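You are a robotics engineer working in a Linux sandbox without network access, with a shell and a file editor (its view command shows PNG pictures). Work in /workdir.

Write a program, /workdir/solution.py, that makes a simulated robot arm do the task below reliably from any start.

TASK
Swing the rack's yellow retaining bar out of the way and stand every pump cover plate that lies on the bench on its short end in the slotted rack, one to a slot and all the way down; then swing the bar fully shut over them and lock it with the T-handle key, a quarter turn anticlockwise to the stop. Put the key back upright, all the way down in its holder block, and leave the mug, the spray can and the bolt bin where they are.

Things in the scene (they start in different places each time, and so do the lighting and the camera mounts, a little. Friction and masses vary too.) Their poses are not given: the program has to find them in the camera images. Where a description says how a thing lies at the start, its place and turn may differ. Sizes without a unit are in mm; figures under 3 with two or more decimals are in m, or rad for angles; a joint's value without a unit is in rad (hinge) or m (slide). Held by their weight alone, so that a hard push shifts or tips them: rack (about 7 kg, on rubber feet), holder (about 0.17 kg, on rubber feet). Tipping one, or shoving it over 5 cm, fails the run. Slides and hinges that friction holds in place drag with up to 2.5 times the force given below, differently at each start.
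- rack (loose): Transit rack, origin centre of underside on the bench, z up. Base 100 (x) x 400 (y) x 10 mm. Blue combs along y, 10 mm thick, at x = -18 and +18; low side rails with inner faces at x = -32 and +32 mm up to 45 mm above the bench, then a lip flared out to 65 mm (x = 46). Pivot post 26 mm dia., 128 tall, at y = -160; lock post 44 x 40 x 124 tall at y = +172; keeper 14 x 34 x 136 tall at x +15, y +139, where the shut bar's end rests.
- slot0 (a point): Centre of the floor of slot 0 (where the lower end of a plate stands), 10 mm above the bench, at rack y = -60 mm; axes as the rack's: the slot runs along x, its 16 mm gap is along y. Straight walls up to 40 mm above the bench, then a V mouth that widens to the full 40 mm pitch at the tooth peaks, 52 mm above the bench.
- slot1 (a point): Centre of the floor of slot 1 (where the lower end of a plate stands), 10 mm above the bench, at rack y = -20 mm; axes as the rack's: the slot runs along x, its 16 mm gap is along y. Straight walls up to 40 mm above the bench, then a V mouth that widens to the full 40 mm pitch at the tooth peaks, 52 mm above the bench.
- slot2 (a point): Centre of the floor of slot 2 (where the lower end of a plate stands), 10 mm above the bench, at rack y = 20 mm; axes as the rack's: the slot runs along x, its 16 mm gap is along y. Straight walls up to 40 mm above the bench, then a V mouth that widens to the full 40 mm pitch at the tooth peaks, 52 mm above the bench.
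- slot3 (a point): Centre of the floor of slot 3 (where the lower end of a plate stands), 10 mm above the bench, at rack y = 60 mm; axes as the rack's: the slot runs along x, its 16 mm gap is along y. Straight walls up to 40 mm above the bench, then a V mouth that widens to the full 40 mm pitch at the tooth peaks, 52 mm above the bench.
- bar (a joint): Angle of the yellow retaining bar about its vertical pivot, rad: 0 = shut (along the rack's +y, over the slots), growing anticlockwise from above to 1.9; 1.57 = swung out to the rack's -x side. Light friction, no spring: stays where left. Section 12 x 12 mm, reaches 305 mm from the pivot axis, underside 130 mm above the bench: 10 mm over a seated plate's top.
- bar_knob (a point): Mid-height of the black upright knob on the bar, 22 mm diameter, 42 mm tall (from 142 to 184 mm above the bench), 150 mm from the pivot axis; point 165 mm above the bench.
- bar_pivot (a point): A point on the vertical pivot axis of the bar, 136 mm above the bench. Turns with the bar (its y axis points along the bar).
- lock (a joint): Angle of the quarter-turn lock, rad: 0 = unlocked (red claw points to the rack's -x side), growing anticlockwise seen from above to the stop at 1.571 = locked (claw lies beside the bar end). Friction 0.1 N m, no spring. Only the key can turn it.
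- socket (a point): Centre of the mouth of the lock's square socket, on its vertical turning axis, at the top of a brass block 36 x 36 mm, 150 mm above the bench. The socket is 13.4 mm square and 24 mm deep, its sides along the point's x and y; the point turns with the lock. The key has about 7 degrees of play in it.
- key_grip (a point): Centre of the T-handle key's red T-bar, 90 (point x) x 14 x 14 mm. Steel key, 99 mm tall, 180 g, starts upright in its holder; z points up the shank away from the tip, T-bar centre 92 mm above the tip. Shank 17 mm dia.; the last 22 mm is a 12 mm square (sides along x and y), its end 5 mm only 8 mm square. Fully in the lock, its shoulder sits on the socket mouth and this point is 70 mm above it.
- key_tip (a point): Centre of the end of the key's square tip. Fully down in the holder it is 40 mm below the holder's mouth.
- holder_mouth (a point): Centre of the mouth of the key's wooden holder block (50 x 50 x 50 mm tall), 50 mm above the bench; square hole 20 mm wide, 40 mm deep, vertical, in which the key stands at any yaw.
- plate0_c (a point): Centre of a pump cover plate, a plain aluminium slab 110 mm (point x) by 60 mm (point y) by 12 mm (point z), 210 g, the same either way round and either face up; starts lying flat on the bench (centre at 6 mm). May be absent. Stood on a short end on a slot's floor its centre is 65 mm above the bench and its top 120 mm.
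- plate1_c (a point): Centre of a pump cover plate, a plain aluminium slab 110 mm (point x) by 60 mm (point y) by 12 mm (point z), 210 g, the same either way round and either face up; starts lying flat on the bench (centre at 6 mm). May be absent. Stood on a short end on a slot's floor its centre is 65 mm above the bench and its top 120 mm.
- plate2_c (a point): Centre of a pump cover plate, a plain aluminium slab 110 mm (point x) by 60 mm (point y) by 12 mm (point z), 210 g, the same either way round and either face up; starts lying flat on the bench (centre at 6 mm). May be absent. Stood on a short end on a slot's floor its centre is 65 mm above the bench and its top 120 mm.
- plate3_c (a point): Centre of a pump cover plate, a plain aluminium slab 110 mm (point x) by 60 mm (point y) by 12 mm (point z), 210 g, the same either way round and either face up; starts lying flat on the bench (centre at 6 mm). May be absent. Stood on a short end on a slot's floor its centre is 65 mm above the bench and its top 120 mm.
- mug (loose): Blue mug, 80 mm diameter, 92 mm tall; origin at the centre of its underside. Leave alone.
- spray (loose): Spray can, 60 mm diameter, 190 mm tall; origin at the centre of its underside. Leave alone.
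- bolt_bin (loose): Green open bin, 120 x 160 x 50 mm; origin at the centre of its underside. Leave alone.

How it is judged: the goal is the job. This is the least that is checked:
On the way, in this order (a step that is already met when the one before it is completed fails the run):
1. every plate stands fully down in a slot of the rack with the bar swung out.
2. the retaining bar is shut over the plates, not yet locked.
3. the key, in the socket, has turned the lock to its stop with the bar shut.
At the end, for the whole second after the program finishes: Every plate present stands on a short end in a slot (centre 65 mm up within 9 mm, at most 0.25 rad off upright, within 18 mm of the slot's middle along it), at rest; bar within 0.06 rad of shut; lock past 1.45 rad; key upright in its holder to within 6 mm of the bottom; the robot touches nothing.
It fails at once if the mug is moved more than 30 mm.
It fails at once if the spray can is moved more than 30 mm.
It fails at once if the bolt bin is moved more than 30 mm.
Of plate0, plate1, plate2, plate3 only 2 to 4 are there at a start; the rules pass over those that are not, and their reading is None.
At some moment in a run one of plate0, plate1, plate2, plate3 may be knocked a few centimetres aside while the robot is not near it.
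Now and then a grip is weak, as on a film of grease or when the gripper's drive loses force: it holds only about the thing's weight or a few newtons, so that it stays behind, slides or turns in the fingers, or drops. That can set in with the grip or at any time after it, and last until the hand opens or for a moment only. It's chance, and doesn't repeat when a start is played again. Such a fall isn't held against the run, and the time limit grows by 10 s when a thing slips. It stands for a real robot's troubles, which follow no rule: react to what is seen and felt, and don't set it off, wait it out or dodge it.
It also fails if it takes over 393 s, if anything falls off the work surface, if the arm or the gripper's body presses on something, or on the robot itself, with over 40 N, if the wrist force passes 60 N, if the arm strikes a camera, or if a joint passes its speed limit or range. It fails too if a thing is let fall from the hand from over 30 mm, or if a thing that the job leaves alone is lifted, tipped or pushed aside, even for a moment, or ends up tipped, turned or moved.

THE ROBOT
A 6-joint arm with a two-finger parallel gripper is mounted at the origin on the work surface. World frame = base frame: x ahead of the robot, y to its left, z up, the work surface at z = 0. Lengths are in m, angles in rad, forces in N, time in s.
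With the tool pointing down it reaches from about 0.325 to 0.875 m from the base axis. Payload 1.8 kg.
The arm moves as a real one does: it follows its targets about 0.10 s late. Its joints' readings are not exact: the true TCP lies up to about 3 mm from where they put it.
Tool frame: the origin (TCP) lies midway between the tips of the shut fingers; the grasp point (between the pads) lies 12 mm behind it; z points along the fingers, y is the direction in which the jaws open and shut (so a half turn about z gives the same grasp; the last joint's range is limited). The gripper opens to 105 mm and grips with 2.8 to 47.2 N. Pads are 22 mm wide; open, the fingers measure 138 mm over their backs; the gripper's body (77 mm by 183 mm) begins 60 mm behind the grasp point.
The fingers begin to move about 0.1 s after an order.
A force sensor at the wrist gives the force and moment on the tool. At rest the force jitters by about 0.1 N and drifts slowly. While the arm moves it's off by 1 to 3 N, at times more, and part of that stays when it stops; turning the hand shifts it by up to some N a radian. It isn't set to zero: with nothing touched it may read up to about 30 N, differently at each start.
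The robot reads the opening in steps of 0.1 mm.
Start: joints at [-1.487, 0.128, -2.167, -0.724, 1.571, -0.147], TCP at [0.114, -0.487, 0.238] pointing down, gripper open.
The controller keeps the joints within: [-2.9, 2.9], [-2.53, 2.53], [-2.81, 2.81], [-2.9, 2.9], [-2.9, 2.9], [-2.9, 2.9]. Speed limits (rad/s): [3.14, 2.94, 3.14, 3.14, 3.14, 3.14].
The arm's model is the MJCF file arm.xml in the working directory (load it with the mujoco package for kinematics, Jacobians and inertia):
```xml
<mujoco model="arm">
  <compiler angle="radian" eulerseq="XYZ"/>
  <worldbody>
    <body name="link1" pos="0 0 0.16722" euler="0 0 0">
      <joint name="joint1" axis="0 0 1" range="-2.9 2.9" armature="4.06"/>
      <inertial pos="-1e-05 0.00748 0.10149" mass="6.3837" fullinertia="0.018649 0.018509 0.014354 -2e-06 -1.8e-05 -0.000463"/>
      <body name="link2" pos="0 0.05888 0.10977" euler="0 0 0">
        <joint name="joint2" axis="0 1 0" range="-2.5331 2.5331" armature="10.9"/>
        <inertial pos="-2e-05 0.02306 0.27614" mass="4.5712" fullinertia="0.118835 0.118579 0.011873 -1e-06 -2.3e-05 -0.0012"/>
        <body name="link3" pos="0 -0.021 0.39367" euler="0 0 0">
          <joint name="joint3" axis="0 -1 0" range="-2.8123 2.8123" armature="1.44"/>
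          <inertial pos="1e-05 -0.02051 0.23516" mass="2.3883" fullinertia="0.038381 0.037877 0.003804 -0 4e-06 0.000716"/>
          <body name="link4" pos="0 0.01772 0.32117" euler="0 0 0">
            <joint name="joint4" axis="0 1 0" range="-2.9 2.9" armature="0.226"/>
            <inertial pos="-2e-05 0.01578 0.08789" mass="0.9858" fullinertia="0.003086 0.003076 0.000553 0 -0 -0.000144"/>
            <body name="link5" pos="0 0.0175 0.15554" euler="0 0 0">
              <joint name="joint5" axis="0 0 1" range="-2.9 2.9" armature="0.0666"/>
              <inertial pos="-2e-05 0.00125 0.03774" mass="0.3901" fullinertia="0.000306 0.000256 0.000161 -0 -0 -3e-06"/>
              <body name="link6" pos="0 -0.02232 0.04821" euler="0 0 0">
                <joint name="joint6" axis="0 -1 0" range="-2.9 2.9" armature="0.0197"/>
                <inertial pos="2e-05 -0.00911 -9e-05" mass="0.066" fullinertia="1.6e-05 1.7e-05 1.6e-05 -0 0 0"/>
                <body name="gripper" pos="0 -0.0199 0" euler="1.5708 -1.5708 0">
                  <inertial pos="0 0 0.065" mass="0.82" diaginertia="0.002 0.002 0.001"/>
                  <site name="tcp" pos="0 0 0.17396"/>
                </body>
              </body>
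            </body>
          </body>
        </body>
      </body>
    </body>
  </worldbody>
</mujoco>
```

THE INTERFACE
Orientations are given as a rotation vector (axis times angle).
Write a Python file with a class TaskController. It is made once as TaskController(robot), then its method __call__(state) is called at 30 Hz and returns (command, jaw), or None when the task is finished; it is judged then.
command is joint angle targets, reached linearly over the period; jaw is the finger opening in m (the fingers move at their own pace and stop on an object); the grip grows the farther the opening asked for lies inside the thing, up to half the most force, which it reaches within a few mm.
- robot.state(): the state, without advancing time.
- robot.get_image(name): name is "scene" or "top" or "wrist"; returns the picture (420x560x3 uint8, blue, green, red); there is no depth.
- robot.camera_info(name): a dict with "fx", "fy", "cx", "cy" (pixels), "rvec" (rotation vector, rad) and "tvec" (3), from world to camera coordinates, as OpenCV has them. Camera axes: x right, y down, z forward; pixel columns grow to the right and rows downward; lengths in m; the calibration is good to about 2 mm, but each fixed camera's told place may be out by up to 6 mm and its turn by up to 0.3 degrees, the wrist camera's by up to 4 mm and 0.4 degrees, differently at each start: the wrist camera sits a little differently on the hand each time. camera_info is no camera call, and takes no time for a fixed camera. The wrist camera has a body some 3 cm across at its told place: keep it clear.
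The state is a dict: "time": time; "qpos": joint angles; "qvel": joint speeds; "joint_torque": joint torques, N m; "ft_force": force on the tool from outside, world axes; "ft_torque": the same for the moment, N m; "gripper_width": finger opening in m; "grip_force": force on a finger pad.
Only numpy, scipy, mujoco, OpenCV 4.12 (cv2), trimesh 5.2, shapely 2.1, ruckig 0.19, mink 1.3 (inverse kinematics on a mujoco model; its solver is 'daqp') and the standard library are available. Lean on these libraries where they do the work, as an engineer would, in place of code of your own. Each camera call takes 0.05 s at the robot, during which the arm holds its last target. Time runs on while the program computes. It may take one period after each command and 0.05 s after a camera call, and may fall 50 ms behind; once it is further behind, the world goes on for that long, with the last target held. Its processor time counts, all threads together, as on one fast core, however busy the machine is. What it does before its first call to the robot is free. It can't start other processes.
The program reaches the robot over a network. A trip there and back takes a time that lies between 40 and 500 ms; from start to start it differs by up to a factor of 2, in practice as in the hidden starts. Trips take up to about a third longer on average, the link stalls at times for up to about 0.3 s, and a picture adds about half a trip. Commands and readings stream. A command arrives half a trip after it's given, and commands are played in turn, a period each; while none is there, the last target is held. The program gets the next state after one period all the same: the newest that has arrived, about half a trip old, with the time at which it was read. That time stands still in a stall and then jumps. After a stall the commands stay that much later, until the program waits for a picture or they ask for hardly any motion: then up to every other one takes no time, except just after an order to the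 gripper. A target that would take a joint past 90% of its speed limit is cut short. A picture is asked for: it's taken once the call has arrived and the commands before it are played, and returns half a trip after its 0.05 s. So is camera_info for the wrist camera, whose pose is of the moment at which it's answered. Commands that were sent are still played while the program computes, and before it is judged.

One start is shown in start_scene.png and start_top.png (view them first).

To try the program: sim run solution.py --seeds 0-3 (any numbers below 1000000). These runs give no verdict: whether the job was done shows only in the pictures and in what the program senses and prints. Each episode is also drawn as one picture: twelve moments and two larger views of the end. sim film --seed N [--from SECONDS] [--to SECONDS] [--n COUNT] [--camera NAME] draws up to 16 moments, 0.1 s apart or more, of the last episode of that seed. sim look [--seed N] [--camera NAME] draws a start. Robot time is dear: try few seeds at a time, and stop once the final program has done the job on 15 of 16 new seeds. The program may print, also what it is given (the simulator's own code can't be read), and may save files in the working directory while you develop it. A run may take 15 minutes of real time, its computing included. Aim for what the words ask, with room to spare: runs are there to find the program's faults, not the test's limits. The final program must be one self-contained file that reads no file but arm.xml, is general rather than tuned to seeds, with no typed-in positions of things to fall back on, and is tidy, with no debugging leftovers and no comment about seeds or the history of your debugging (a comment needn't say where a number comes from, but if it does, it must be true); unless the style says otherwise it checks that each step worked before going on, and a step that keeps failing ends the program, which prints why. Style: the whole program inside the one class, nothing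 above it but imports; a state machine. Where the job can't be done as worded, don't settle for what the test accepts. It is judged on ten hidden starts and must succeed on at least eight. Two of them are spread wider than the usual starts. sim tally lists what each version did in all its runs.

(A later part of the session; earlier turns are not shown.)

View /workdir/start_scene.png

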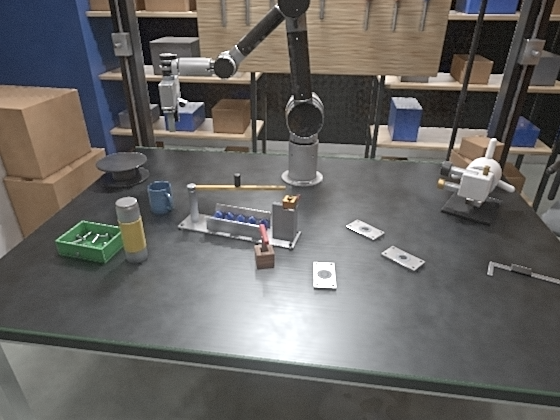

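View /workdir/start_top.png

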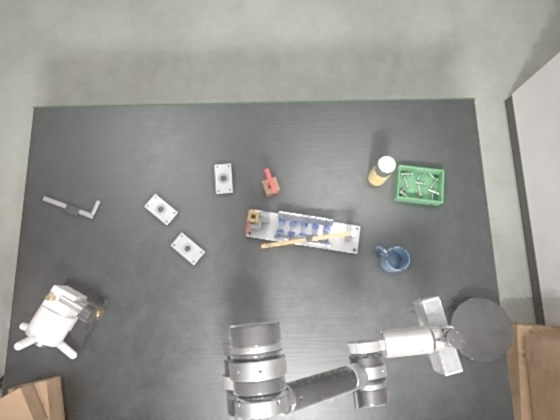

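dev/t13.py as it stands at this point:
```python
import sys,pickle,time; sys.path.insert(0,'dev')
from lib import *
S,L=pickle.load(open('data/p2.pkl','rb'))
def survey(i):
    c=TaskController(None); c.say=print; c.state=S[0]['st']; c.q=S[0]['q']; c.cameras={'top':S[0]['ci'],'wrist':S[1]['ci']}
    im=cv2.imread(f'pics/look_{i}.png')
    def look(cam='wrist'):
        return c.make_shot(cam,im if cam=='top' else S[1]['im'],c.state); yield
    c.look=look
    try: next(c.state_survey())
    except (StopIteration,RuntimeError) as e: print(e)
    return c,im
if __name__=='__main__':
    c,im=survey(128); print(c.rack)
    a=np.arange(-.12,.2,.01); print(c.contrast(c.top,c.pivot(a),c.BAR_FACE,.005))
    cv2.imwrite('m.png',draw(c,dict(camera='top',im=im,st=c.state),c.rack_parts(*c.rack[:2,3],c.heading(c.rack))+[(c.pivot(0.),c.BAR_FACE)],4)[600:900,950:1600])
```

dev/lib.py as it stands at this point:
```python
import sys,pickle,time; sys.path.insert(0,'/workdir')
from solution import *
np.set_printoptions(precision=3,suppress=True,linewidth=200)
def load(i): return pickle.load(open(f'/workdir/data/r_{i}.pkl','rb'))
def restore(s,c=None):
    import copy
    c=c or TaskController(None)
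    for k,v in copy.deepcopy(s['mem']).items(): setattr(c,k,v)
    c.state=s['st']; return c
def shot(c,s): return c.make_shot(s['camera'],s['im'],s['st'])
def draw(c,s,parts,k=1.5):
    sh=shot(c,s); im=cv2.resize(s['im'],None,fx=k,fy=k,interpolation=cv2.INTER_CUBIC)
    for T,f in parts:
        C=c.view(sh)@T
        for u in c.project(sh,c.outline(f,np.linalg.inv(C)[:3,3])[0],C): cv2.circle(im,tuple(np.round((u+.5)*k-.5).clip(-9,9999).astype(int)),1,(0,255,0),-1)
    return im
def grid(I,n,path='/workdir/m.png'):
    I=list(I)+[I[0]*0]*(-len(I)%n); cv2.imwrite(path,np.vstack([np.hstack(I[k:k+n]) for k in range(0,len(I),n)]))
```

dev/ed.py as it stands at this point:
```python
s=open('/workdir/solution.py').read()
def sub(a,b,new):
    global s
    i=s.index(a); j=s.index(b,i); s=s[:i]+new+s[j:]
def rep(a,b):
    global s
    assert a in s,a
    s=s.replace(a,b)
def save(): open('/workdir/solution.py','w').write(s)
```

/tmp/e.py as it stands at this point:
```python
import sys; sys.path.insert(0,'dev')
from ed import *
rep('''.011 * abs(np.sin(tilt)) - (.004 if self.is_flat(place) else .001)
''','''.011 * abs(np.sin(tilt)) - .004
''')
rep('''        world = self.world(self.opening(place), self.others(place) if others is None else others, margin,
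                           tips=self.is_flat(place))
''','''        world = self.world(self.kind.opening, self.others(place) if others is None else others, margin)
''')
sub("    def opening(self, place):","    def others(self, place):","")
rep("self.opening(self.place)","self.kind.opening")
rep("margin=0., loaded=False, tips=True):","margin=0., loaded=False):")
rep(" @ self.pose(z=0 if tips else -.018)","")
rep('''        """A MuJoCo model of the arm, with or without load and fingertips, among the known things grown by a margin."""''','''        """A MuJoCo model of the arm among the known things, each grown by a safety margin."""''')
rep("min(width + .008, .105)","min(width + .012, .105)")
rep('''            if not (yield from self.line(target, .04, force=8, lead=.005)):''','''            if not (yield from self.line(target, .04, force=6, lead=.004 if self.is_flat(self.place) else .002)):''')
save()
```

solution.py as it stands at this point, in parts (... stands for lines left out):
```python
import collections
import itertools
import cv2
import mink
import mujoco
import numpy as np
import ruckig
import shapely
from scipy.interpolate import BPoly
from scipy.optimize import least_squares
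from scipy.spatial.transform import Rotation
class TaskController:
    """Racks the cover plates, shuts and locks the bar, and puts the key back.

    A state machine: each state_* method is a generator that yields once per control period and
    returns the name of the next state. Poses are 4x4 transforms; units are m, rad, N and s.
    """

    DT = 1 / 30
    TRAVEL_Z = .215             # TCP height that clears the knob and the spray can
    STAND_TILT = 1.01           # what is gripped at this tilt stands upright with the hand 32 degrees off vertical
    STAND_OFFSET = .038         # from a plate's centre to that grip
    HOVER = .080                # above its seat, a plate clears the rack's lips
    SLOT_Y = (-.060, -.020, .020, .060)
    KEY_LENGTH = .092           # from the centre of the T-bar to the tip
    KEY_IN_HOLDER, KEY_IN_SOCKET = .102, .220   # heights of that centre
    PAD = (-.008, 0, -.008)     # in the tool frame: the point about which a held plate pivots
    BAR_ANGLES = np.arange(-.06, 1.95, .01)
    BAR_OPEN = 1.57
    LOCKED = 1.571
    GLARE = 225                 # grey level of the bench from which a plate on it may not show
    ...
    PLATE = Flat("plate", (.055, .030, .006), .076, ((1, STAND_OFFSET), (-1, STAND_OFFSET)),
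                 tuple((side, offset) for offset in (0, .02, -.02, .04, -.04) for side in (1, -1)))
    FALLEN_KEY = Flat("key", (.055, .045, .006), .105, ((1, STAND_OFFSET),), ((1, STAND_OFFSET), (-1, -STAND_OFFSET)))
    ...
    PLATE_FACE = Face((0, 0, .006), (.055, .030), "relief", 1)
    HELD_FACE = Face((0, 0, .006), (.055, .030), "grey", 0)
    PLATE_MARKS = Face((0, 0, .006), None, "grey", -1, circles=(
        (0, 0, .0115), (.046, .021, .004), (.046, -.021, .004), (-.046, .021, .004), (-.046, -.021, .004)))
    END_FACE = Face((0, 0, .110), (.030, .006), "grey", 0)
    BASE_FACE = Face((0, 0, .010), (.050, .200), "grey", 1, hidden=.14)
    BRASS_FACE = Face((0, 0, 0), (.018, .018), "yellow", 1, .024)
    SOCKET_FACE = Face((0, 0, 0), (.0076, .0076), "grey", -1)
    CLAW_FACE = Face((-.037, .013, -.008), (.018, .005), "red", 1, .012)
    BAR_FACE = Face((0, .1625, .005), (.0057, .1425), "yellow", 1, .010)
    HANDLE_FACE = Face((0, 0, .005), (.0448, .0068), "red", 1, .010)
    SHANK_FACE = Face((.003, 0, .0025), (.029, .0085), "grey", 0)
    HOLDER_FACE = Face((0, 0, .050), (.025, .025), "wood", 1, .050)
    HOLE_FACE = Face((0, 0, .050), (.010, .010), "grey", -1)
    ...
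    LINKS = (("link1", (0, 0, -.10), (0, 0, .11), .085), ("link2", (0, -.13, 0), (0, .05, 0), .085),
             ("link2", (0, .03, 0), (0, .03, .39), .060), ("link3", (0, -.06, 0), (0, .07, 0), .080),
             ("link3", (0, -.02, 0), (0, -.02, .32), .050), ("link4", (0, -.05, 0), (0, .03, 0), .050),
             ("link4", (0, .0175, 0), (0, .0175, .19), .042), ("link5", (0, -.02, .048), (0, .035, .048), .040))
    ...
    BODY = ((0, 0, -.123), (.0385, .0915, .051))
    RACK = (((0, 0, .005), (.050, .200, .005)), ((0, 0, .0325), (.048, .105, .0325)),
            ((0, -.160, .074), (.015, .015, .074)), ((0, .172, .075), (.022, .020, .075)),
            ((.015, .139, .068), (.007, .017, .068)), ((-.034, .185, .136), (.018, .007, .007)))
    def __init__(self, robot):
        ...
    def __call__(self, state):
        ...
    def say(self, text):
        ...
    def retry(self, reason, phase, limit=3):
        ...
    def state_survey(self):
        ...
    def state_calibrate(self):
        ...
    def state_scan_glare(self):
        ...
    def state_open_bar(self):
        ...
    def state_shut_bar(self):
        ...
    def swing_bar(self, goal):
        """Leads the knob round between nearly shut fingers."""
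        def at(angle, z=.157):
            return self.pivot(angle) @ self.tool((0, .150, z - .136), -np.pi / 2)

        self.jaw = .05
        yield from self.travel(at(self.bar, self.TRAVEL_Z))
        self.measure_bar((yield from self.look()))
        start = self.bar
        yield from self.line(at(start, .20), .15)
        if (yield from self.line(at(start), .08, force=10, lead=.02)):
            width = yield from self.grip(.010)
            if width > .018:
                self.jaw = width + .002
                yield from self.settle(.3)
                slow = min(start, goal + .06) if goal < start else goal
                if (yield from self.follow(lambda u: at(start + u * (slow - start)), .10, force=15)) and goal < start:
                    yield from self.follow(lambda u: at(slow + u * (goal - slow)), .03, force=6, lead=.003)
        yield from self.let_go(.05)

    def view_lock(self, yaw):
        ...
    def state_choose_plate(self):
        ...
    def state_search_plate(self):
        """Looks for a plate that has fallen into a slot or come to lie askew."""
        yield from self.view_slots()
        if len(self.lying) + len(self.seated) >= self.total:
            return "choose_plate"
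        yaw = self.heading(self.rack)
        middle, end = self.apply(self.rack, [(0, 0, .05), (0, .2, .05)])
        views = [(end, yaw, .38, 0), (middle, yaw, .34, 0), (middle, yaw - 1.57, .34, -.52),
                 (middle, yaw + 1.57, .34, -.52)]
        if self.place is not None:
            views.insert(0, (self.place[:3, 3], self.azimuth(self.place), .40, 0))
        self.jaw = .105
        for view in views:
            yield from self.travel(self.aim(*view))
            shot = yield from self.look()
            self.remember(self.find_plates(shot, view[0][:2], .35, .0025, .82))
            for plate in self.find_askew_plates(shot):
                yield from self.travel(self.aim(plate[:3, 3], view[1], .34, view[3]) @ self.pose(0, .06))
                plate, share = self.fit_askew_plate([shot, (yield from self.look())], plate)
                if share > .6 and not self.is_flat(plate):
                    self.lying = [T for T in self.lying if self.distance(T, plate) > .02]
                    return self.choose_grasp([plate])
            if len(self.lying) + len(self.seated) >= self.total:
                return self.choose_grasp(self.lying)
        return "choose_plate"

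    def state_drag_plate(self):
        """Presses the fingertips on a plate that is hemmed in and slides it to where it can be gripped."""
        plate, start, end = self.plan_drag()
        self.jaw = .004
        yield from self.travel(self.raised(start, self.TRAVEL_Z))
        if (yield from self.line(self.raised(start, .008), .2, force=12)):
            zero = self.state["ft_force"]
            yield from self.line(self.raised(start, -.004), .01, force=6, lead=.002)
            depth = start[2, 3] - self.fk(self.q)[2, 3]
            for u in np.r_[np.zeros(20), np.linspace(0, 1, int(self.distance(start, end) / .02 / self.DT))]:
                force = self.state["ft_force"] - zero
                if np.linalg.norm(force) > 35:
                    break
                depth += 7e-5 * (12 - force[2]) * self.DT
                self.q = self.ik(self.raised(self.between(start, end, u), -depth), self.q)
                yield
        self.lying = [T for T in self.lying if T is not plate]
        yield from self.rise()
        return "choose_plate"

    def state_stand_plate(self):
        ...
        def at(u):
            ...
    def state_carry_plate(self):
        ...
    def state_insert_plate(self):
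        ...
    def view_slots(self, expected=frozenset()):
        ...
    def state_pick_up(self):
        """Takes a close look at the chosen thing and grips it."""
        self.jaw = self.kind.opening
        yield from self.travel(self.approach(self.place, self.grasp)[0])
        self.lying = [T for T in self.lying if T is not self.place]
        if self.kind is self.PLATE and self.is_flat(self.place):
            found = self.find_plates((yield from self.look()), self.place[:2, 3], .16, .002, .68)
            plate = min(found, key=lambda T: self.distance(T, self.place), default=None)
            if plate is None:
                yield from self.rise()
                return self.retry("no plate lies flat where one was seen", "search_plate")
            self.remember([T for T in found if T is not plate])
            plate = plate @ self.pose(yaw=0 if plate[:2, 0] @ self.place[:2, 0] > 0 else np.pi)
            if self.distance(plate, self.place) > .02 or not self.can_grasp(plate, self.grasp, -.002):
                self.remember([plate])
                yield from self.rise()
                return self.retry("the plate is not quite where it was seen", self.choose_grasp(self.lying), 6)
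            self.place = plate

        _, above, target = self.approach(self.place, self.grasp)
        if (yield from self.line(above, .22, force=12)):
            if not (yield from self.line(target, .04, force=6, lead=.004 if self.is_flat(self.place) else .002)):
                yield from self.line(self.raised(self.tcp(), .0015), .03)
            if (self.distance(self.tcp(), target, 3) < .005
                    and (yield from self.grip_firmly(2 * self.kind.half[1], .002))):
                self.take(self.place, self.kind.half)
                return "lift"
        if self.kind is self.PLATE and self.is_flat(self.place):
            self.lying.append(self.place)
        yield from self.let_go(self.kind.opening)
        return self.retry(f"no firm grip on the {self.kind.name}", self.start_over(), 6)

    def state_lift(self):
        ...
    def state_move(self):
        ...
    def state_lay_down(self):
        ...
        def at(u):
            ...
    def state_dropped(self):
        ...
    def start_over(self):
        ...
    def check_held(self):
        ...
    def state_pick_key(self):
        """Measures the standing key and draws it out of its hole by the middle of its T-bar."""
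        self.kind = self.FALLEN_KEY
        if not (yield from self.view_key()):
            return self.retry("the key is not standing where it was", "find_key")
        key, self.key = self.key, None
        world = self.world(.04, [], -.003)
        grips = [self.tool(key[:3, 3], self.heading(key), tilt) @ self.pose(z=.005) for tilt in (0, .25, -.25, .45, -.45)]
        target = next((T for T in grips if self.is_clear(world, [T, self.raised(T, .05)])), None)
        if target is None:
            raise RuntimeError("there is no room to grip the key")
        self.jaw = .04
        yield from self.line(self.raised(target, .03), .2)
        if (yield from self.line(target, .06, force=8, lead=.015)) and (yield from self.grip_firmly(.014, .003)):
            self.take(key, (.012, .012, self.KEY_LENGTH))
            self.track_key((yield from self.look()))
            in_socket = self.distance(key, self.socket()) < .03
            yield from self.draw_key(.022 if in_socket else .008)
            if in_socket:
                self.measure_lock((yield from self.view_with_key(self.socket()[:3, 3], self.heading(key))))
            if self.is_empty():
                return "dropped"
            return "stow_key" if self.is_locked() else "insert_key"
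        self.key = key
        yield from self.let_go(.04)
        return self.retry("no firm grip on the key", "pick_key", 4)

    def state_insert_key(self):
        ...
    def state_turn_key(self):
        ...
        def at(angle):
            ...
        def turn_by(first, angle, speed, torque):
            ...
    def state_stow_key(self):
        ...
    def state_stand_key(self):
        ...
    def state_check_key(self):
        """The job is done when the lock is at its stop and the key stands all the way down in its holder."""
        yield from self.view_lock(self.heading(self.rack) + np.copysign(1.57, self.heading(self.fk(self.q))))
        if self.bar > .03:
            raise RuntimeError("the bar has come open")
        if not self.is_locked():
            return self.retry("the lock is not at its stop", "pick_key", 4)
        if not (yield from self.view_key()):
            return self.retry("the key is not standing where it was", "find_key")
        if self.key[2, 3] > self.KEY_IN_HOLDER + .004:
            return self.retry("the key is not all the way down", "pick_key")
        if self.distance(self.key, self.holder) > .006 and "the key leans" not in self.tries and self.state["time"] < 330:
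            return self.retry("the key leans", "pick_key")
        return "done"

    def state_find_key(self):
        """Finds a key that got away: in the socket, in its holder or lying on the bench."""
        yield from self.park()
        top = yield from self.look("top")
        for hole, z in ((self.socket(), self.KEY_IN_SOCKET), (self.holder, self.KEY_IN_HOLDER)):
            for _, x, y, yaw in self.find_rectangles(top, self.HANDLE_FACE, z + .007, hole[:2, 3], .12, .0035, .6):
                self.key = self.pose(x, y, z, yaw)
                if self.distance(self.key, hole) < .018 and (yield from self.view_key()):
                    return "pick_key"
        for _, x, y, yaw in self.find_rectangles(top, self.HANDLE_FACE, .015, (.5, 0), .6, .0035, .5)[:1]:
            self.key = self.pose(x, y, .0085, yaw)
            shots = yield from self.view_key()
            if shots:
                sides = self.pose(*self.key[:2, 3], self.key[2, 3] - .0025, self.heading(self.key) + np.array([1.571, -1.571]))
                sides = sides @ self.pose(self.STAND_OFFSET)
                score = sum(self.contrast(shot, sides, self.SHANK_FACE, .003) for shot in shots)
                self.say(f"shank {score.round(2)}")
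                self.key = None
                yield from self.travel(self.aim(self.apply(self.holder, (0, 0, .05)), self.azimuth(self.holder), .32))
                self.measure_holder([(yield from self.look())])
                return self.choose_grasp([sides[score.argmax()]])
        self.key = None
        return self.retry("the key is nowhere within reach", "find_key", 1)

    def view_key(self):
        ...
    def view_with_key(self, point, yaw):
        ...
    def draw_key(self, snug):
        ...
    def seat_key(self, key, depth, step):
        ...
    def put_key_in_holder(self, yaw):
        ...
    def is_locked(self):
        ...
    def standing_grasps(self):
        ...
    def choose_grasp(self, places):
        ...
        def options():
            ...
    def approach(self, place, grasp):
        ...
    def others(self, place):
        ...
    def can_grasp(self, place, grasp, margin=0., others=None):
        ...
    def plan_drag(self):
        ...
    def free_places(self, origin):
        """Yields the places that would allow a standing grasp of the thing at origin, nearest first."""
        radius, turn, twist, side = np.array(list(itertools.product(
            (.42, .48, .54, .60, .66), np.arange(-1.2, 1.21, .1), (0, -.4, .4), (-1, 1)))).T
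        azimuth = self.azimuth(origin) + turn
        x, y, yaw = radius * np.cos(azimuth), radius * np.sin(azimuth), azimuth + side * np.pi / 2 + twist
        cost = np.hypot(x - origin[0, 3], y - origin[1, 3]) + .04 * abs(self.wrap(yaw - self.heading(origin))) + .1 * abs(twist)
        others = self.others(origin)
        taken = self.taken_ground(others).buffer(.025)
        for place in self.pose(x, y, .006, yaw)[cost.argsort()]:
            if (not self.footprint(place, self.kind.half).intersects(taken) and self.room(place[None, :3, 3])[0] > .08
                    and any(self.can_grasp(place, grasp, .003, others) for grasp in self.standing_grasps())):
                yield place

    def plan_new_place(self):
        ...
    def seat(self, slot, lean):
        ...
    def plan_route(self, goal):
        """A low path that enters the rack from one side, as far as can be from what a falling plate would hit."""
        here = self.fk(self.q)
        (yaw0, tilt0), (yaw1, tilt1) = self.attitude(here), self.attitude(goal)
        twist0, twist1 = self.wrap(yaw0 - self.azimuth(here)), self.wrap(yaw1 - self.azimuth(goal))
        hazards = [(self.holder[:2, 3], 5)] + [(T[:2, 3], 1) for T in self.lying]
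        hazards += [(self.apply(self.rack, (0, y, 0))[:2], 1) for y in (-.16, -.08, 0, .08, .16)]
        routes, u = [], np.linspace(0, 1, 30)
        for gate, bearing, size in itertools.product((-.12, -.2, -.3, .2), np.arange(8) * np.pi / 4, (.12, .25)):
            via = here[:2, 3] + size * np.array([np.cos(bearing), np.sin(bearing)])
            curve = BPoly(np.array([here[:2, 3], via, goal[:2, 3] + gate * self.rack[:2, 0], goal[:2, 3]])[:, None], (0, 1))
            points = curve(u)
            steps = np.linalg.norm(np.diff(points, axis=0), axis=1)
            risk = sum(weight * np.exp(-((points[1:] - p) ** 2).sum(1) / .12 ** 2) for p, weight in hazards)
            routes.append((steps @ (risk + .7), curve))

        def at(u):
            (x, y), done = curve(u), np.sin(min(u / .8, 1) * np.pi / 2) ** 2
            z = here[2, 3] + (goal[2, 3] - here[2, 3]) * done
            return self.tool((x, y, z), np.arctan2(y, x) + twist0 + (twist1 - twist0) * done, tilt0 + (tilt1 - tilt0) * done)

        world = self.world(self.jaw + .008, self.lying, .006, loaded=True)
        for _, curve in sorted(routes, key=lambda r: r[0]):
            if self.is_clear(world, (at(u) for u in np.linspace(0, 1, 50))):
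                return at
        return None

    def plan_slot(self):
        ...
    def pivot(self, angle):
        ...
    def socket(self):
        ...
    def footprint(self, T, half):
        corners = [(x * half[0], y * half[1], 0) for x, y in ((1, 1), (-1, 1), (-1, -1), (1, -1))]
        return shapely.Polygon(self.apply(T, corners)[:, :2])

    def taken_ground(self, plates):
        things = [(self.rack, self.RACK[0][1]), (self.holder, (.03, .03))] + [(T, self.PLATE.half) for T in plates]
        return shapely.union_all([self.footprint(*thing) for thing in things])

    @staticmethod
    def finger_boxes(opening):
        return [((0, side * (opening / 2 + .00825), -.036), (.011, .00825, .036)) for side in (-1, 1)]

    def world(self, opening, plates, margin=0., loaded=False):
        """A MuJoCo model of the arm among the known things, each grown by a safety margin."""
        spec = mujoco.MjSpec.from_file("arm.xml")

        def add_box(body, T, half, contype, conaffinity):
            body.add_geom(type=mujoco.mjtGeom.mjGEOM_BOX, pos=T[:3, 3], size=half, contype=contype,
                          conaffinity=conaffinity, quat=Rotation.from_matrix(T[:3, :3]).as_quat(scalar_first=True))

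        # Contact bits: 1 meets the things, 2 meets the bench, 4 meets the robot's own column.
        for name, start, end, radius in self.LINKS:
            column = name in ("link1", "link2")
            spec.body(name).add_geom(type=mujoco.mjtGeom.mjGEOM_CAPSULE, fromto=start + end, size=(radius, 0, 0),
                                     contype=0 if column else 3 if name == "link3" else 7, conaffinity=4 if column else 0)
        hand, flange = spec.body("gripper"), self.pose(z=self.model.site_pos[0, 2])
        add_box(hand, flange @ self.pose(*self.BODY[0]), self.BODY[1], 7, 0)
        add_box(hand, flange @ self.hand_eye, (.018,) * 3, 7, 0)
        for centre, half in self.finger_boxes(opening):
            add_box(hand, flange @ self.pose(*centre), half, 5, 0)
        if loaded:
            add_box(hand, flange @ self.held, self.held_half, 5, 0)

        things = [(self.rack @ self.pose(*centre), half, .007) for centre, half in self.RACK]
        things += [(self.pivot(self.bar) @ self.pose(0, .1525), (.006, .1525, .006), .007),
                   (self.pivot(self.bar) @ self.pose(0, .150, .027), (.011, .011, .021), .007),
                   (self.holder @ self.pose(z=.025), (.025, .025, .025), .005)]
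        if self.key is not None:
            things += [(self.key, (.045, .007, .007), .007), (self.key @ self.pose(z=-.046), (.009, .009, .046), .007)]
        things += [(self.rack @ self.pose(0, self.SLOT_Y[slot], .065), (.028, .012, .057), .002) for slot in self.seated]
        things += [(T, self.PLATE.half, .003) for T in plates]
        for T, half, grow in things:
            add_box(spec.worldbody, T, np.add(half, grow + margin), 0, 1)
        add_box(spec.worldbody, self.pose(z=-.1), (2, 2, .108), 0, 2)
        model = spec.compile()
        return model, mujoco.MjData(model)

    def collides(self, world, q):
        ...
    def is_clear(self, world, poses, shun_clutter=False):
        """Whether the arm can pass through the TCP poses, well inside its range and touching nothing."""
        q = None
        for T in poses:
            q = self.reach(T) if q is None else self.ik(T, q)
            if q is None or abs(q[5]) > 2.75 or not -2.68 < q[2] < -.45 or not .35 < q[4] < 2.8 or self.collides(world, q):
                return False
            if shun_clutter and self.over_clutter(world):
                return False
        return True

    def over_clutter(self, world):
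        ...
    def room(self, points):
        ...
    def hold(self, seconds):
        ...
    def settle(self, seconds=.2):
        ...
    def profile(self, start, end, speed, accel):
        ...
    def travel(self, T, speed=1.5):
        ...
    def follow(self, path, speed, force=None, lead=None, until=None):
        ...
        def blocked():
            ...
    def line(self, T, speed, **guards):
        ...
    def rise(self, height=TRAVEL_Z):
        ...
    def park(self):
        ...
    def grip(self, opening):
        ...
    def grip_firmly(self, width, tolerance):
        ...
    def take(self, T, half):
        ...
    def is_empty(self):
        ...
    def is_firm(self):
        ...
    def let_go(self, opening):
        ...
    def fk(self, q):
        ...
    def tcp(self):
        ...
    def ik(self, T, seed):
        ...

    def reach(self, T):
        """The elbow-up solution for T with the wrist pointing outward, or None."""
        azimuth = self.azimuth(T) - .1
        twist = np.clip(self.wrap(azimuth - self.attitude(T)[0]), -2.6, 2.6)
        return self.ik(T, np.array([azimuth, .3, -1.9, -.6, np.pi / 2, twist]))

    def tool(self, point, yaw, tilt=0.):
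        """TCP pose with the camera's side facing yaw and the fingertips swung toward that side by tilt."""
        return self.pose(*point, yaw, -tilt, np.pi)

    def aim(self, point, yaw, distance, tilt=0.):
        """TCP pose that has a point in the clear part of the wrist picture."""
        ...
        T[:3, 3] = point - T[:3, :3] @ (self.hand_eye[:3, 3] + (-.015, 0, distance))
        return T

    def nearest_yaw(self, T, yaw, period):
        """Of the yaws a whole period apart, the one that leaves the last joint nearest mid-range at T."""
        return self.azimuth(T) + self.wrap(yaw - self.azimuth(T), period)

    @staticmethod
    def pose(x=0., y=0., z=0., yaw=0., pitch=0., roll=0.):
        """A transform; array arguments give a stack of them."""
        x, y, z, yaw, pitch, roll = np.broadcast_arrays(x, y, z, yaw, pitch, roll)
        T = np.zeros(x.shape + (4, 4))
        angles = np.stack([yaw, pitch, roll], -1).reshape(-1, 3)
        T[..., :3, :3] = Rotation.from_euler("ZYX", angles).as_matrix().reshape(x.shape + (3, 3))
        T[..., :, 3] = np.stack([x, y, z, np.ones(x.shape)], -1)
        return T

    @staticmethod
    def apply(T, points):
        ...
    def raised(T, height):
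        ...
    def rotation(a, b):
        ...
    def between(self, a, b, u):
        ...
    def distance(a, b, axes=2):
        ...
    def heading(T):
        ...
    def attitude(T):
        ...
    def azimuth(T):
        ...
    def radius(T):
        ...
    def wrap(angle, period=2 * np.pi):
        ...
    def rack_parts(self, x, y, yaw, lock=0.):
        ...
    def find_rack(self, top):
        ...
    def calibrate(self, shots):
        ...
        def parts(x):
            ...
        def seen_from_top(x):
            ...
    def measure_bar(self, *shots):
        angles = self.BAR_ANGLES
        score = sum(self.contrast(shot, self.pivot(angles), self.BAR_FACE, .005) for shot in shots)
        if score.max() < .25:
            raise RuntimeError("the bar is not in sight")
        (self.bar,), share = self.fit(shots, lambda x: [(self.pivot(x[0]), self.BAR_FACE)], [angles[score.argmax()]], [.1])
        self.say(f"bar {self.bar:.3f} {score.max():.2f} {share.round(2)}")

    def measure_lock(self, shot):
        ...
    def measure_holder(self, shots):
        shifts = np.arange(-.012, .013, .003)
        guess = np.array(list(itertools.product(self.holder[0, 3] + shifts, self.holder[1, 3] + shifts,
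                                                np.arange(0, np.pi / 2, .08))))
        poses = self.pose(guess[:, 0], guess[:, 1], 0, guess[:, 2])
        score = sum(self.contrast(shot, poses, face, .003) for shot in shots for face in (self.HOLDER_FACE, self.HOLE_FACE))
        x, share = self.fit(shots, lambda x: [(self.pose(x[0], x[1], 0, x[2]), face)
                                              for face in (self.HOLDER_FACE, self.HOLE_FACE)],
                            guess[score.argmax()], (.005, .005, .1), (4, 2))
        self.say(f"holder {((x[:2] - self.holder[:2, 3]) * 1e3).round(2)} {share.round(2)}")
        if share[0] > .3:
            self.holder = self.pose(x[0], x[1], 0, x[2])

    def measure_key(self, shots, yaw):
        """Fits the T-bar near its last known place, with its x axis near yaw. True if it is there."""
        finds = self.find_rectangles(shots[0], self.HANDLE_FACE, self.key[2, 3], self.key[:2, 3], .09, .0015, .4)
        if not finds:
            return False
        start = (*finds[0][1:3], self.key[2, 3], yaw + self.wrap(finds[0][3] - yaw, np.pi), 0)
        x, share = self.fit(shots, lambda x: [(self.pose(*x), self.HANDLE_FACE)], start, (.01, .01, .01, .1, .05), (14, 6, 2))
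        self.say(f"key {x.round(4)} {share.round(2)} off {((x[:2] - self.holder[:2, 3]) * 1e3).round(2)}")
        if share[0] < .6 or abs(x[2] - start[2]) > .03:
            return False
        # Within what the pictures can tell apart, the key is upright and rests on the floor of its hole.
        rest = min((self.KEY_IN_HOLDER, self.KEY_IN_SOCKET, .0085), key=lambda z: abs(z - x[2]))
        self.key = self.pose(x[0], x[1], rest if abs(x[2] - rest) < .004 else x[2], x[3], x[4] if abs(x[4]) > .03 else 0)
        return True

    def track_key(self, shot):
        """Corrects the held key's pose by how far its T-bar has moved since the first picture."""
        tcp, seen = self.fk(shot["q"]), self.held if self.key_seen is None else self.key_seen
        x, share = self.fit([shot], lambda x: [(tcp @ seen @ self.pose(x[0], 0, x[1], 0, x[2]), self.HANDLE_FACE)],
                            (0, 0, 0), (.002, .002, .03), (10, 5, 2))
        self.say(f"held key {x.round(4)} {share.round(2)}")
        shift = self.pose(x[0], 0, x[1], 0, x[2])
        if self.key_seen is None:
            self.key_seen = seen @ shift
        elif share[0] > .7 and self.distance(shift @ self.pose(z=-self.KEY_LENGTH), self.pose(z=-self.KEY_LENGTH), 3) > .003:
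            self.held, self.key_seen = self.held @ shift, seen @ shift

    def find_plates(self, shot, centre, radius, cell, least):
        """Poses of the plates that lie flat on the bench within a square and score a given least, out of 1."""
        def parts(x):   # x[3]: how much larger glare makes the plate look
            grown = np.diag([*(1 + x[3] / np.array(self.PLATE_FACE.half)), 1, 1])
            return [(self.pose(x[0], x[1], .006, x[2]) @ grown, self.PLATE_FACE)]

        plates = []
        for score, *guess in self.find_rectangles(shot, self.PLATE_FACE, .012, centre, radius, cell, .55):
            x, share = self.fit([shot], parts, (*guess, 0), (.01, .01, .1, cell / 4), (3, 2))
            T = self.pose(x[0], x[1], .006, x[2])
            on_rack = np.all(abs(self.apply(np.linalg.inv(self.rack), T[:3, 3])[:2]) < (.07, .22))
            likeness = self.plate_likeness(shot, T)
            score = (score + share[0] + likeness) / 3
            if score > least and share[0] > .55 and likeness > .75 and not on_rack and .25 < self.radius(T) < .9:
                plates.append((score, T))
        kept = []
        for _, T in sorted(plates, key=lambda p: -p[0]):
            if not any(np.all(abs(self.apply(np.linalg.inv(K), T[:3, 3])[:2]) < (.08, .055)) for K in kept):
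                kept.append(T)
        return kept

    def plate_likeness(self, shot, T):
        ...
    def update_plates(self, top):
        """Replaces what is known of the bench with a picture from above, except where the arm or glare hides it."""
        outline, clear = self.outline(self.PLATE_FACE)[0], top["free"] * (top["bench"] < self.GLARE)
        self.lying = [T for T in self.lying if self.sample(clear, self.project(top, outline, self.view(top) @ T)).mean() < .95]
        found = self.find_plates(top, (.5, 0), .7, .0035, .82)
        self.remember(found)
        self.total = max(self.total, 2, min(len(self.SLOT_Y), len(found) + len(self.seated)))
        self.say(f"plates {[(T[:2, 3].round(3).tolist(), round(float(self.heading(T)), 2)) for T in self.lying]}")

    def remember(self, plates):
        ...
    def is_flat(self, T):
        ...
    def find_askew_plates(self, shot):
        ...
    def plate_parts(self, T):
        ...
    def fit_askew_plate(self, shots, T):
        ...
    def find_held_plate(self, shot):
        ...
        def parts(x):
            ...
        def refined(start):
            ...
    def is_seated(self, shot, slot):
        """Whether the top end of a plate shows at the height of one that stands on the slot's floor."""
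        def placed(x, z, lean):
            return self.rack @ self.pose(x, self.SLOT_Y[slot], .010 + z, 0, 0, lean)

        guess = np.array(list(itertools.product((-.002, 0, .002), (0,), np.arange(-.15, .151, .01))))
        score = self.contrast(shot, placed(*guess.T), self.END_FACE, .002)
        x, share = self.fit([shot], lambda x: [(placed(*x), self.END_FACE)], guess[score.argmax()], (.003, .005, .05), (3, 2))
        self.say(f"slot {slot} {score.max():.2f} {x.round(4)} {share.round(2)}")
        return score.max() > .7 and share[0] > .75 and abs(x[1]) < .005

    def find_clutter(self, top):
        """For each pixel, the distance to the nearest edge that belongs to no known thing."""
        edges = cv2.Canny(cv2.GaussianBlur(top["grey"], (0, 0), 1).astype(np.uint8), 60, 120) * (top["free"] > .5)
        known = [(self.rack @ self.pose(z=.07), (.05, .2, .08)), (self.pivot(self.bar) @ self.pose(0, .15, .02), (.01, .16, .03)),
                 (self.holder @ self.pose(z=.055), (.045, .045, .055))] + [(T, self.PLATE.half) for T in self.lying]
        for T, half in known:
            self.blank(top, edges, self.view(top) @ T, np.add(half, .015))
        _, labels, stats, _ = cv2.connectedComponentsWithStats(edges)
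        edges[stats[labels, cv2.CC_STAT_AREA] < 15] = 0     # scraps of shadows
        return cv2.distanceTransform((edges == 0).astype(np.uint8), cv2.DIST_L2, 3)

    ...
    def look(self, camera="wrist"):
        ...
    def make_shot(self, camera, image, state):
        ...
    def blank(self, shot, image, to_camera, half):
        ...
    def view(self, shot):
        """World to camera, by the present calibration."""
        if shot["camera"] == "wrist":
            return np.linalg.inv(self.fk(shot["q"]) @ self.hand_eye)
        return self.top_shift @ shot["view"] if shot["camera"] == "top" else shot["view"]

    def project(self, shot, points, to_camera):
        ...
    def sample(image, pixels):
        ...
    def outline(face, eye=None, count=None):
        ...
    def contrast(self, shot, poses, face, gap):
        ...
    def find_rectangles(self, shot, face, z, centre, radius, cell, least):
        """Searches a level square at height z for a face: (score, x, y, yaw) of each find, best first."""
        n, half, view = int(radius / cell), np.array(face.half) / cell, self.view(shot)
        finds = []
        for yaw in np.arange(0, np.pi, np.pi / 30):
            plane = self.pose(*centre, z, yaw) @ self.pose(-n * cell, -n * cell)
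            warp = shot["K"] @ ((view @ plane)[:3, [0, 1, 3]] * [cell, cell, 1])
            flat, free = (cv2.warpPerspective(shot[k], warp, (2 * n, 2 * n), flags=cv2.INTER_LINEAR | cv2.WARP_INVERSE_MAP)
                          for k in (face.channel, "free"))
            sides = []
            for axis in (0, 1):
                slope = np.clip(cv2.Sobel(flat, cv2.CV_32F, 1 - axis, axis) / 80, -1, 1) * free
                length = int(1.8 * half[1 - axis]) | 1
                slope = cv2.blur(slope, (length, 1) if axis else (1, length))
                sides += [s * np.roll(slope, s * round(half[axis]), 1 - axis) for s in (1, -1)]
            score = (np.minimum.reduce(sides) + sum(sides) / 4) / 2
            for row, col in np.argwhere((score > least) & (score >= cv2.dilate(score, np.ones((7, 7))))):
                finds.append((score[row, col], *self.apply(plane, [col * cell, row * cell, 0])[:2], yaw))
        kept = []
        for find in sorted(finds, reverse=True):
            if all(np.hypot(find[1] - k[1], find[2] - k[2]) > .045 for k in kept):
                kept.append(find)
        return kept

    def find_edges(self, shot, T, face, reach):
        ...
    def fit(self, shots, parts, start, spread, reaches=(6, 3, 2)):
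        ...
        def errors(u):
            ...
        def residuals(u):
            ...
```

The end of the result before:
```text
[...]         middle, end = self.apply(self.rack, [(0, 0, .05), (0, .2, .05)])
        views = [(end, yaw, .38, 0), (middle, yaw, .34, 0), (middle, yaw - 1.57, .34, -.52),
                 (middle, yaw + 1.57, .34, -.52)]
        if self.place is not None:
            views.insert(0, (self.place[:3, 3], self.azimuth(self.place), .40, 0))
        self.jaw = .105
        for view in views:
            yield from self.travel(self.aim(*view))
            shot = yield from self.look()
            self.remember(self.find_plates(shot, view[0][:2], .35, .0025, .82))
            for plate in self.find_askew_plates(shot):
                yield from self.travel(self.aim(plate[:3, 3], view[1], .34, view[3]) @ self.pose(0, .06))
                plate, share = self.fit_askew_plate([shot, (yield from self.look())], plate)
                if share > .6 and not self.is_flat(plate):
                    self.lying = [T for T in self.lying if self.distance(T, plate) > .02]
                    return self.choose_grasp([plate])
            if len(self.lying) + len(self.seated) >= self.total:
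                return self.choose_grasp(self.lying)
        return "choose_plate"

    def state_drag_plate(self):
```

```bash
cd /workdir && sed -i 's/force=6, lead=.004 if/force=8, lead=.004 if/' solution.py && cp solution.py dev/verbose.py && grep -n "self.say" solution.py; awk 'length>120{print FILENAME":"FNR": "length}' solution.py; python3 -m pyflakes solution.py 2>&1 | head; python3 - <<'EOF'
import re
s=open('/workdir/solution.py').read()
for n in sorted(set(re.findall(r'def (\w+)',s)+re.findall(r'^    ([A-Z_]+) =',s,re.M)+re.findall(r'self\.(\w+) =',s))):
    if len(re.findall(r'\b'+n+r'\b',s))<2 and not (n.startswith('state_') and f'"{n[6:]}"' in s): print('unused',n)
print(re.findall(r'"scene"',s))
EOF
```

```text
120:                self.say(self.phase)
124:                self.say(f"giving up in {self.phase}: {reason}")
136:        self.say(reason)
525:        self.say(f"turned {end - turn:.3f}")
576:                self.say(f"shank {score.round(2)}")
621:            self.say(f"key depth short {self.tcp()[2, 3] - T[2, 3]:.4f} {self.state['ft_force'].round(1)} {(self.tcp()[:3,3]-T[:3,3]).round(4)}")
1002:                self.say("the grip is weak: gripping anew")
1167:        self.say(f"calib {(x[:12]*1e3).round(1)} {share.round(2)} lock {x[15]:.3f} rack {x[12:15].round(4)}")
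1188:        self.say(f"bar {self.bar:.3f} {score.max():.2f} {share.round(2)}")
1198:        self.say(f"lock {x[2]:.3f} {start[2]:.2f} {score.max():.2f} {((x - start)[:2] * 1e3).round(2)} {share.round(2)}")
1212:        self.say(f"holder {((x[:2] - self.holder[:2, 3]) * 1e3).round(2)} {share.round(2)}")
1223:        self.say(f"key {x.round(4)} {share.round(2)} off {((x[:2] - self.holder[:2, 3]) * 1e3).round(2)}")
1236:        self.say(f"held key {x.round(4)} {share.round(2)}")
1285:        self.say(f"plates {[(T[:2, 3].round(3).tolist(), round(float(self.heading(T)), 2)) for T in self.lying]}")
1358:        self.say(f"held {(x * 1e3).round(1)} {share.round(2)}")
1369:        self.say(f"slot {slot} {score.max():.2f} {x.round(4)} {share.round(2)}")
solution.py:474: 122
solution.py:556: 122
solution.py:573: 127
solution.py:621: 145
solution.py:725: 128
solution.py:765: 124
solution.py:774: 125
solution.py:829: 122
solution.py:844: 121
solution.py:864: 123
solution.py:1187: 123
solution.py:1198: 121
solution.py:1208: 124
solution.py:1222: 126
solution.py:1228: 121
solution.py:1240: 125
solution.py:1281: 127
solution.py:1368: 126
solution.py:1375: 130
solution.py:1490: 123
unused __call__
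unused __init__
[]
```

```bash
cd /workdir && cat > dev/t18.py <<'EOF'
import sys; sys.path.insert(0,'dev')
from t13 import *
R=[];H=[];P=[]
import io,contextlib
for i in range(15,131,2):
    with contextlib.redirect_stdout(io.StringIO()): c,im=survey(i)
    R.append([*c.rack[:2,3],c.heading(c.rack),c.bar]); H.append([*c.holder[:2,3],c.radius(c.holder)]); P+=[[*T[:2,3],c.radius(T)] for T in c.lying]
for n,a in (('rack',R),('holder',H),('plate',P)): print(n,np.min(a,0),np.max(a,0))
EOF
python3 dev/t18.py
```

```text
rack [ 0.416 -0.308 -0.277 -0.001] [ 0.64  -0.067  0.218  0.393]
holder [ 0.552 -0.098  0.552] [0.738 0.168 0.744]
plate [0.316 0.033 0.399] [0.705 0.493 0.745]
```

```bash
cd /workdir && cat > dev/dry.py <<'EOF'
import sys,pickle,time,io,contextlib; sys.path.insert(0,'dev')
from lib import *
S,L=pickle.load(open('data/p2.pkl','rb'))
class Dry(TaskController):
    def __init__(s,seed):
        super().__init__(None); s.log=[]; r=np.random.default_rng(seed); s.state=S[0]['st']; s.cameras={'top':S[0]['ci'],'wrist':S[1]['ci']}
        s.top=s.make_shot('top',S[0]['im'],s.state); s.make_shot('wrist',S[1]['im'],s.state); s.clutter=np.full((420,560),200,np.float32)
        s.rack=s.pose(r.uniform(.40,.66),r.uniform(-.33,-.06),0,r.uniform(-.38,.33)); s.bar=r.uniform(0,.45); s.lock=r.uniform(0,.2)
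        while 1:
            s.holder=s.pose(r.uniform(.52,.76),r.uniform(-.12,.2),0,r.uniform(0,1.5))
            if s.footprint(s.holder,(.025,.025)).distance(s.footprint(s.rack,(.05,.2)))>.055 and s.radius(s.holder)<.77: break
        s.key=s.pose(*s.holder[:2,3],.102,r.uniform(-.6,.6)); n=r.integers(2,5)
        while len(s.lying)<n:
            T=s.pose(r.uniform(.3,.73),r.uniform(0,.53),.006,r.uniform(0,3.14))
            if .37<s.radius(T)<.79 and s.footprint(T,s.PLATE.half).distance(s.taken_ground(s.lying))>.012: s.lying.append(T)
        s.total=n; s.desc=f'rack {s.rack[:2,3]} {s.heading(s.rack):.2f} holder {s.holder[:2,3]} n {n}'; s.trips=[.28]
    def say(s,t): s.log.append(t)
    def state_survey(s):
        yield
        return 'calibrate'
    def calibrate(s,shots): s.nshots=len(shots); return True
    def state_scan_glare(s):
        yield
        return 'open_bar'
    def settle(s,seconds=.2): yield from s.hold(seconds+.28)
    def look(s,camera='wrist'): yield from s.hold(.75 if camera=='wrist' else .45)
    def swing_bar(s,g):
        yield from super().swing_bar(g); s.bar=max(g,0)
    def grip(s,o):
        s.jaw=o; yield from s.settle(.65); return .022 if o==.010 else o+.008
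    def is_empty(s): return s.held is None
    def is_firm(s): return True
    def measure_bar(s,*a): pass
    def measure_holder(s,*a): pass
    def track_key(s,*a): pass
    def measure_key(s,shots,yaw): s.key=s.pose(*s.key[:3,3],yaw); return True
    def measure_lock(s,*a): s.lock=1.571 if 'turn_key' in s.log else s.lock
    def update_plates(s,t): pass
    def find_plates(s,*a): return [s.place]
    def find_held_plate(s,sh): return s.held
    def is_seated(s,sh,k): return k in s.seated or k==s.slot
    def plan_drag(s):
        p,a,b=super().plan_drag(); s.lying.append(s.pose(*(b-a)[:2,3])@p); return p,a,b
for seed in range(int(sys.argv[1]),int(sys.argv[2])):
    c=Dry(seed); q=np.array(S[0]['st']['qpos']); n=0; v=0
    while n<15000:
        r=c(dict(time=n/30,qpos=q,qvel=q*0,ft_force=np.zeros(3),ft_torque=np.zeros(3),gripper_width=c.jaw,grip_force=20)); n+=1
        if r is None: break
        v=max(v,abs(r[0]-q).max()*30); q=np.array(r[0])
    print(seed,c.phase,round(n/30),round(v,1),getattr(c,'nshots',0),c.log.count('drag_plate'),*([c.log[-1],c.desc,[T[:2,3] for T in c.lying]] if c.phase!='done' else []),flush=True)
EOF
for a in 0 30 60 90; do OMP_NUM_THREADS=1 timeout 3000 python3 dev/dry.py $a $((a+30)) > /tmp/dry_$a 2>&1 & done; wait; cat /tmp/dry_{0,30,60,90} | grep -v " done "; cat /tmp/dry_* | grep " done " | sort -k3 -n | tail -5;  cat /tmp/dry_* | grep " done " | sort -k4 -n | tail -3; cat /tmp/dry_* | sort -k5 -n | head -3; cat /tmp/dry_* | grep -c " done "
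```

```text
34 failed 23 1.5 7 0 giving up in open_bar: a path leaves the arm's range rack [ 0.401 -0.095] -0.21 holder [0.709 0.162] n 3 [array([0.692, 0.359]), array([0.377, 0.46 ]), array([0.692, 0.062])]
44 done 270 2.1 7 0
107 done 272 1.6 7 0
23 done 273 1.5 7 0
93 done 276 2.1 7 0
88 done 285 2.3 7 1
93 done 276 2.1 7 0
53 done 235 2.2 7 0
88 done 285 2.3 7 1
0 done 239 1.6 7 1
1 done 252 1.5 7 0
10 done 212 1.5 7 0
119
```

```bash
cd /workdir && cat > /tmp/e.py <<'EOF'
import sys,re; sys.path.insert(0,'dev')
import ed
from ed import *
rep('''        """Leads the knob round between nearly shut fingers."""
        def at(angle, z=.157):
            return self.pivot(angle) @ self.tool((0, .150, z - .136), -np.pi / 2)

''','''        """Leads the knob round between nearly shut fingers; the hand leans if the knob comes near the arm's base."""
        def at(angle, z=.157):
            return self.pivot(angle) @ self.tool((0, .150, z - .136), -np.pi / 2, tilt)

        for tilt in (0, -.25, -.5):
            if all(self.in_range(self.reach(at(angle, z)))
                   for angle in np.linspace(self.bar, goal, 6) for z in (.157, self.TRAVEL_Z)):
                break
''')
rep('''            if q is None or abs(q[5]) > 2.75 or not -2.68 < q[2] < -.45 or not .35 < q[4] < 2.8 or self.collides(world, q):
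                return False
            if shun_clutter and self.over_clutter(world):
                return False
''','''            if not self.in_range(q) or self.collides(world, q) or (shun_clutter and self.over_clutter(world)):
                return False
''')
rep('''    def tool(self, point''','''    @staticmethod
    def in_range(q):
        """Whether a solution exists and keeps away from the joints' limits and from singular poses."""
        return q is not None and abs(q[5]) < 2.75 and -2.68 < q[2] < -.45 and .35 < q[4] < 2.8

    def tool(self, point''')
save(); open('dev/verbose.py','w').write(ed.s)
ed.s=re.sub(r'\n +self\.say\(f"(turned|shank|key depth|calib|bar \{|lock \{|holder \{|key \{|held|plates|slot \{).*','',ed.s)
rep('''        if self.distance(self.key, self.holder) > .006 and "the key leans" not in self.tries and self.state["time"] < 330:
            return self.retry("the key leans", "pick_key")
        return "done"''','''        time_to_spare = self.state["time"] < self.TIME_LIMIT - 60
        if self.distance(self.key, self.holder) > .006 and "the key leans" not in self.tries and time_to_spare:
            return self.retry("the key leans", "pick_key")
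        self.say(f"{len(self.seated)} plates racked, bar at {self.bar:.3f} rad, lock at {self.lock:.3f} rad, "
                 f"key {self.distance(self.key, self.holder) * 1e3:.0f} mm off the holder's axis")
        return "done"''')
rep('''    DT = 1 / 30
''','''    DT = 1 / 30
    TIME_LIMIT = 393
''')
rep('''        grips = [self.tool(key[:3, 3], self.heading(key), tilt) @ self.pose(z=.005) for tilt in (0, .25, -.25, .45, -.45)]''','''        grips = [self.tool(key[:3, 3], self.heading(key), tilt) @ self.pose(z=.005)
                 for tilt in (0, .25, -.25, .45, -.45)]''')
rep('''                sides = self.pose(*self.key[:2, 3], self.key[2, 3] - .0025, self.heading(self.key) + np.array([1.571, -1.571]))
                sides = sides @ self.pose(self.STAND_OFFSET)''','''                yaws = self.heading(self.key) + np.array([np.pi / 2, -np.pi / 2])
                sides = self.pose(*self.key[:2, 3], self.key[2, 3] - .0025, yaws) @ self.pose(self.STAND_OFFSET)''')
rep('''        cost = np.hypot(x - origin[0, 3], y - origin[1, 3]) + .04 * abs(self.wrap(yaw - self.heading(origin))) + .1 * abs(twist)''','''        cost = (np.hypot(x - origin[0, 3], y - origin[1, 3])
                + .04 * abs(self.wrap(yaw - self.heading(origin))) + .1 * abs(twist))''')
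rep('''            curve = BPoly(np.array([here[:2, 3], via, goal[:2, 3] + gate * self.rack[:2, 0], goal[:2, 3]])[:, None], (0, 1))''','''            controls = np.array([here[:2, 3], via, goal[:2, 3] + gate * self.rack[:2, 0], goal[:2, 3]])
            curve = BPoly(controls[:, None], (0, 1))''')
rep('''            return self.tool((x, y, z), np.arctan2(y, x) + twist0 + (twist1 - twist0) * done, tilt0 + (tilt1 - tilt0) * done)''','''            yaw = np.arctan2(y, x) + twist0 + (twist1 - twist0) * done
            return self.tool((x, y, z), yaw, tilt0 + (tilt1 - tilt0) * done)''')
rep('''                                     contype=0 if column else 3 if name == "link3" else 7, conaffinity=4 if column else 0)''','''                                     contype=0 if column else 3 if name == "link3" else 7,
                                     conaffinity=4 if column else 0)''')
rep('''        things += [(self.rack @ self.pose(0, self.SLOT_Y[slot], .065), (.028, .012, .057), .002) for slot in self.seated]''','''        things += [(self.rack @ self.pose(0, self.SLOT_Y[i], .065), (.028, .012, .057), .002) for i in self.seated]''')
rep('''        (self.bar,), share = self.fit(shots, lambda x: [(self.pivot(x[0]), self.BAR_FACE)], [angles[score.argmax()]], [.1])''','''        (self.bar,), _ = self.fit(shots, lambda x: [(self.pivot(x[0]), self.BAR_FACE)], [angles[score.argmax()]], [.1])''')
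rep('''        score = sum(self.contrast(shot, poses, face, .003) for shot in shots for face in (self.HOLDER_FACE, self.HOLE_FACE))
        x, share = self.fit(shots, lambda x: [(self.pose(x[0], x[1], 0, x[2]), face)
                                              for face in (self.HOLDER_FACE, self.HOLE_FACE)],
''','''        faces = (self.HOLDER_FACE, self.HOLE_FACE)
        score = sum(self.contrast(shot, poses, face, .003) for shot in shots for face in faces)
        x, share = self.fit(shots, lambda x: [(self.pose(x[0], x[1], 0, x[2]), face) for face in faces],
''')
rep('''        x, share = self.fit(shots, lambda x: [(self.pose(*x), self.HANDLE_FACE)], start, (.01, .01, .01, .1, .05), (14, 6, 2))''','''        x, share = self.fit(shots, lambda x: [(self.pose(*x), self.HANDLE_FACE)],
                            start, (.01, .01, .01, .1, .05), (14, 6, 2))''')
rep('''        self.key = self.pose(x[0], x[1], rest if abs(x[2] - rest) < .004 else x[2], x[3], x[4] if abs(x[4]) > .03 else 0)''','''        z, pitch = rest if abs(x[2] - rest) < .004 else x[2], x[4] if abs(x[4]) > .03 else 0
        self.key = self.pose(x[0], x[1], z, x[3], pitch)''')
rep('''        shift = self.pose(x[0], 0, x[1], 0, x[2])
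''','''        shift, tip = self.pose(x[0], 0, x[1], 0, x[2]), self.pose(z=-self.KEY_LENGTH)
''')
rep('''self.distance(shift @ self.pose(z=-self.KEY_LENGTH), self.pose(z=-self.KEY_LENGTH), 3)''','''self.distance(shift @ tip, tip, 3)''')
rep('''        self.lying = [T for T in self.lying if self.sample(clear, self.project(top, outline, self.view(top) @ T)).mean() < .95]''','''        self.lying = [T for T in self.lying
                      if self.sample(clear, self.project(top, outline, self.view(top) @ T)).mean() < .95]''')
rep('''        x, share = self.fit([shot], lambda x: [(placed(*x), self.END_FACE)], guess[score.argmax()], (.003, .005, .05), (3, 2))''','''        x, share = self.fit([shot], lambda x: [(placed(*x), self.END_FACE)],
                            guess[score.argmax()], (.003, .005, .05), (3, 2))''')
rep('''        known = [(self.rack @ self.pose(z=.07), (.05, .2, .08)), (self.pivot(self.bar) @ self.pose(0, .15, .02), (.01, .16, .03)),
''','''        known = [(self.rack @ self.pose(z=.07), (.05, .2, .08)),
                 (self.pivot(self.bar) @ self.pose(0, .15, .02), (.01, .16, .03)),
''')
rep('''            flat, free = (cv2.warpPerspective(shot[k], warp, (2 * n, 2 * n), flags=cv2.INTER_LINEAR | cv2.WARP_INVERSE_MAP)
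                          for k in (face.channel, "free"))''','''            flags = cv2.INTER_LINEAR | cv2.WARP_INVERSE_MAP
            flat, free = (cv2.warpPerspective(shot[k], warp, (2 * n, 2 * n), flags=flags)
                          for k in (face.channel, "free"))''')
rep('''return self.top_shift @ shot["view"] if shot["camera"] == "top" else shot["view"]''','''return self.top_shift @ shot["view"]''')
rep('''        """Poses of the plates that lie flat on the bench within a square and score a given least, out of 1."""''','''        """Poses of the plates that lie flat on the bench within a square; least is the score, out of 1, they need."""''')
save()
EOF
python3 /tmp/e.py; awk 'length>120{print FNR": "length}' solution.py; grep -n "self.say" solution.py; python3 dev/dry.py 34 35;  python3 dev/dry.py 0 3; grep -n -i -E "seed[s ]|debug|todo" solution.py; md5sum solution.py
```

```text
121:                self.say(self.phase)
125:                self.say(f"giving up in {self.phase}: {reason}")
137:        self.say(reason)
564:        self.say(f"{len(self.seated)} plates racked, bar at {self.bar:.3f} rad, lock at {self.lock:.3f} rad, "
1010:                self.say("the grip is weak: gripping anew")
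34 done 207 1.5 7 0
0 done 239 1.6 7 1
1 done 252 1.5 7 0
2 done 150 1.6 7 0
1048:        """Joint readings near seed that put the TCP at T, or None."""
1049:        self.config.update(np.clip(seed + self.joint_offset, *(.99 * self.model.jnt_range.T)))
c3acf879c4c3ab001518b3b8a7e151fa  solution.py
```

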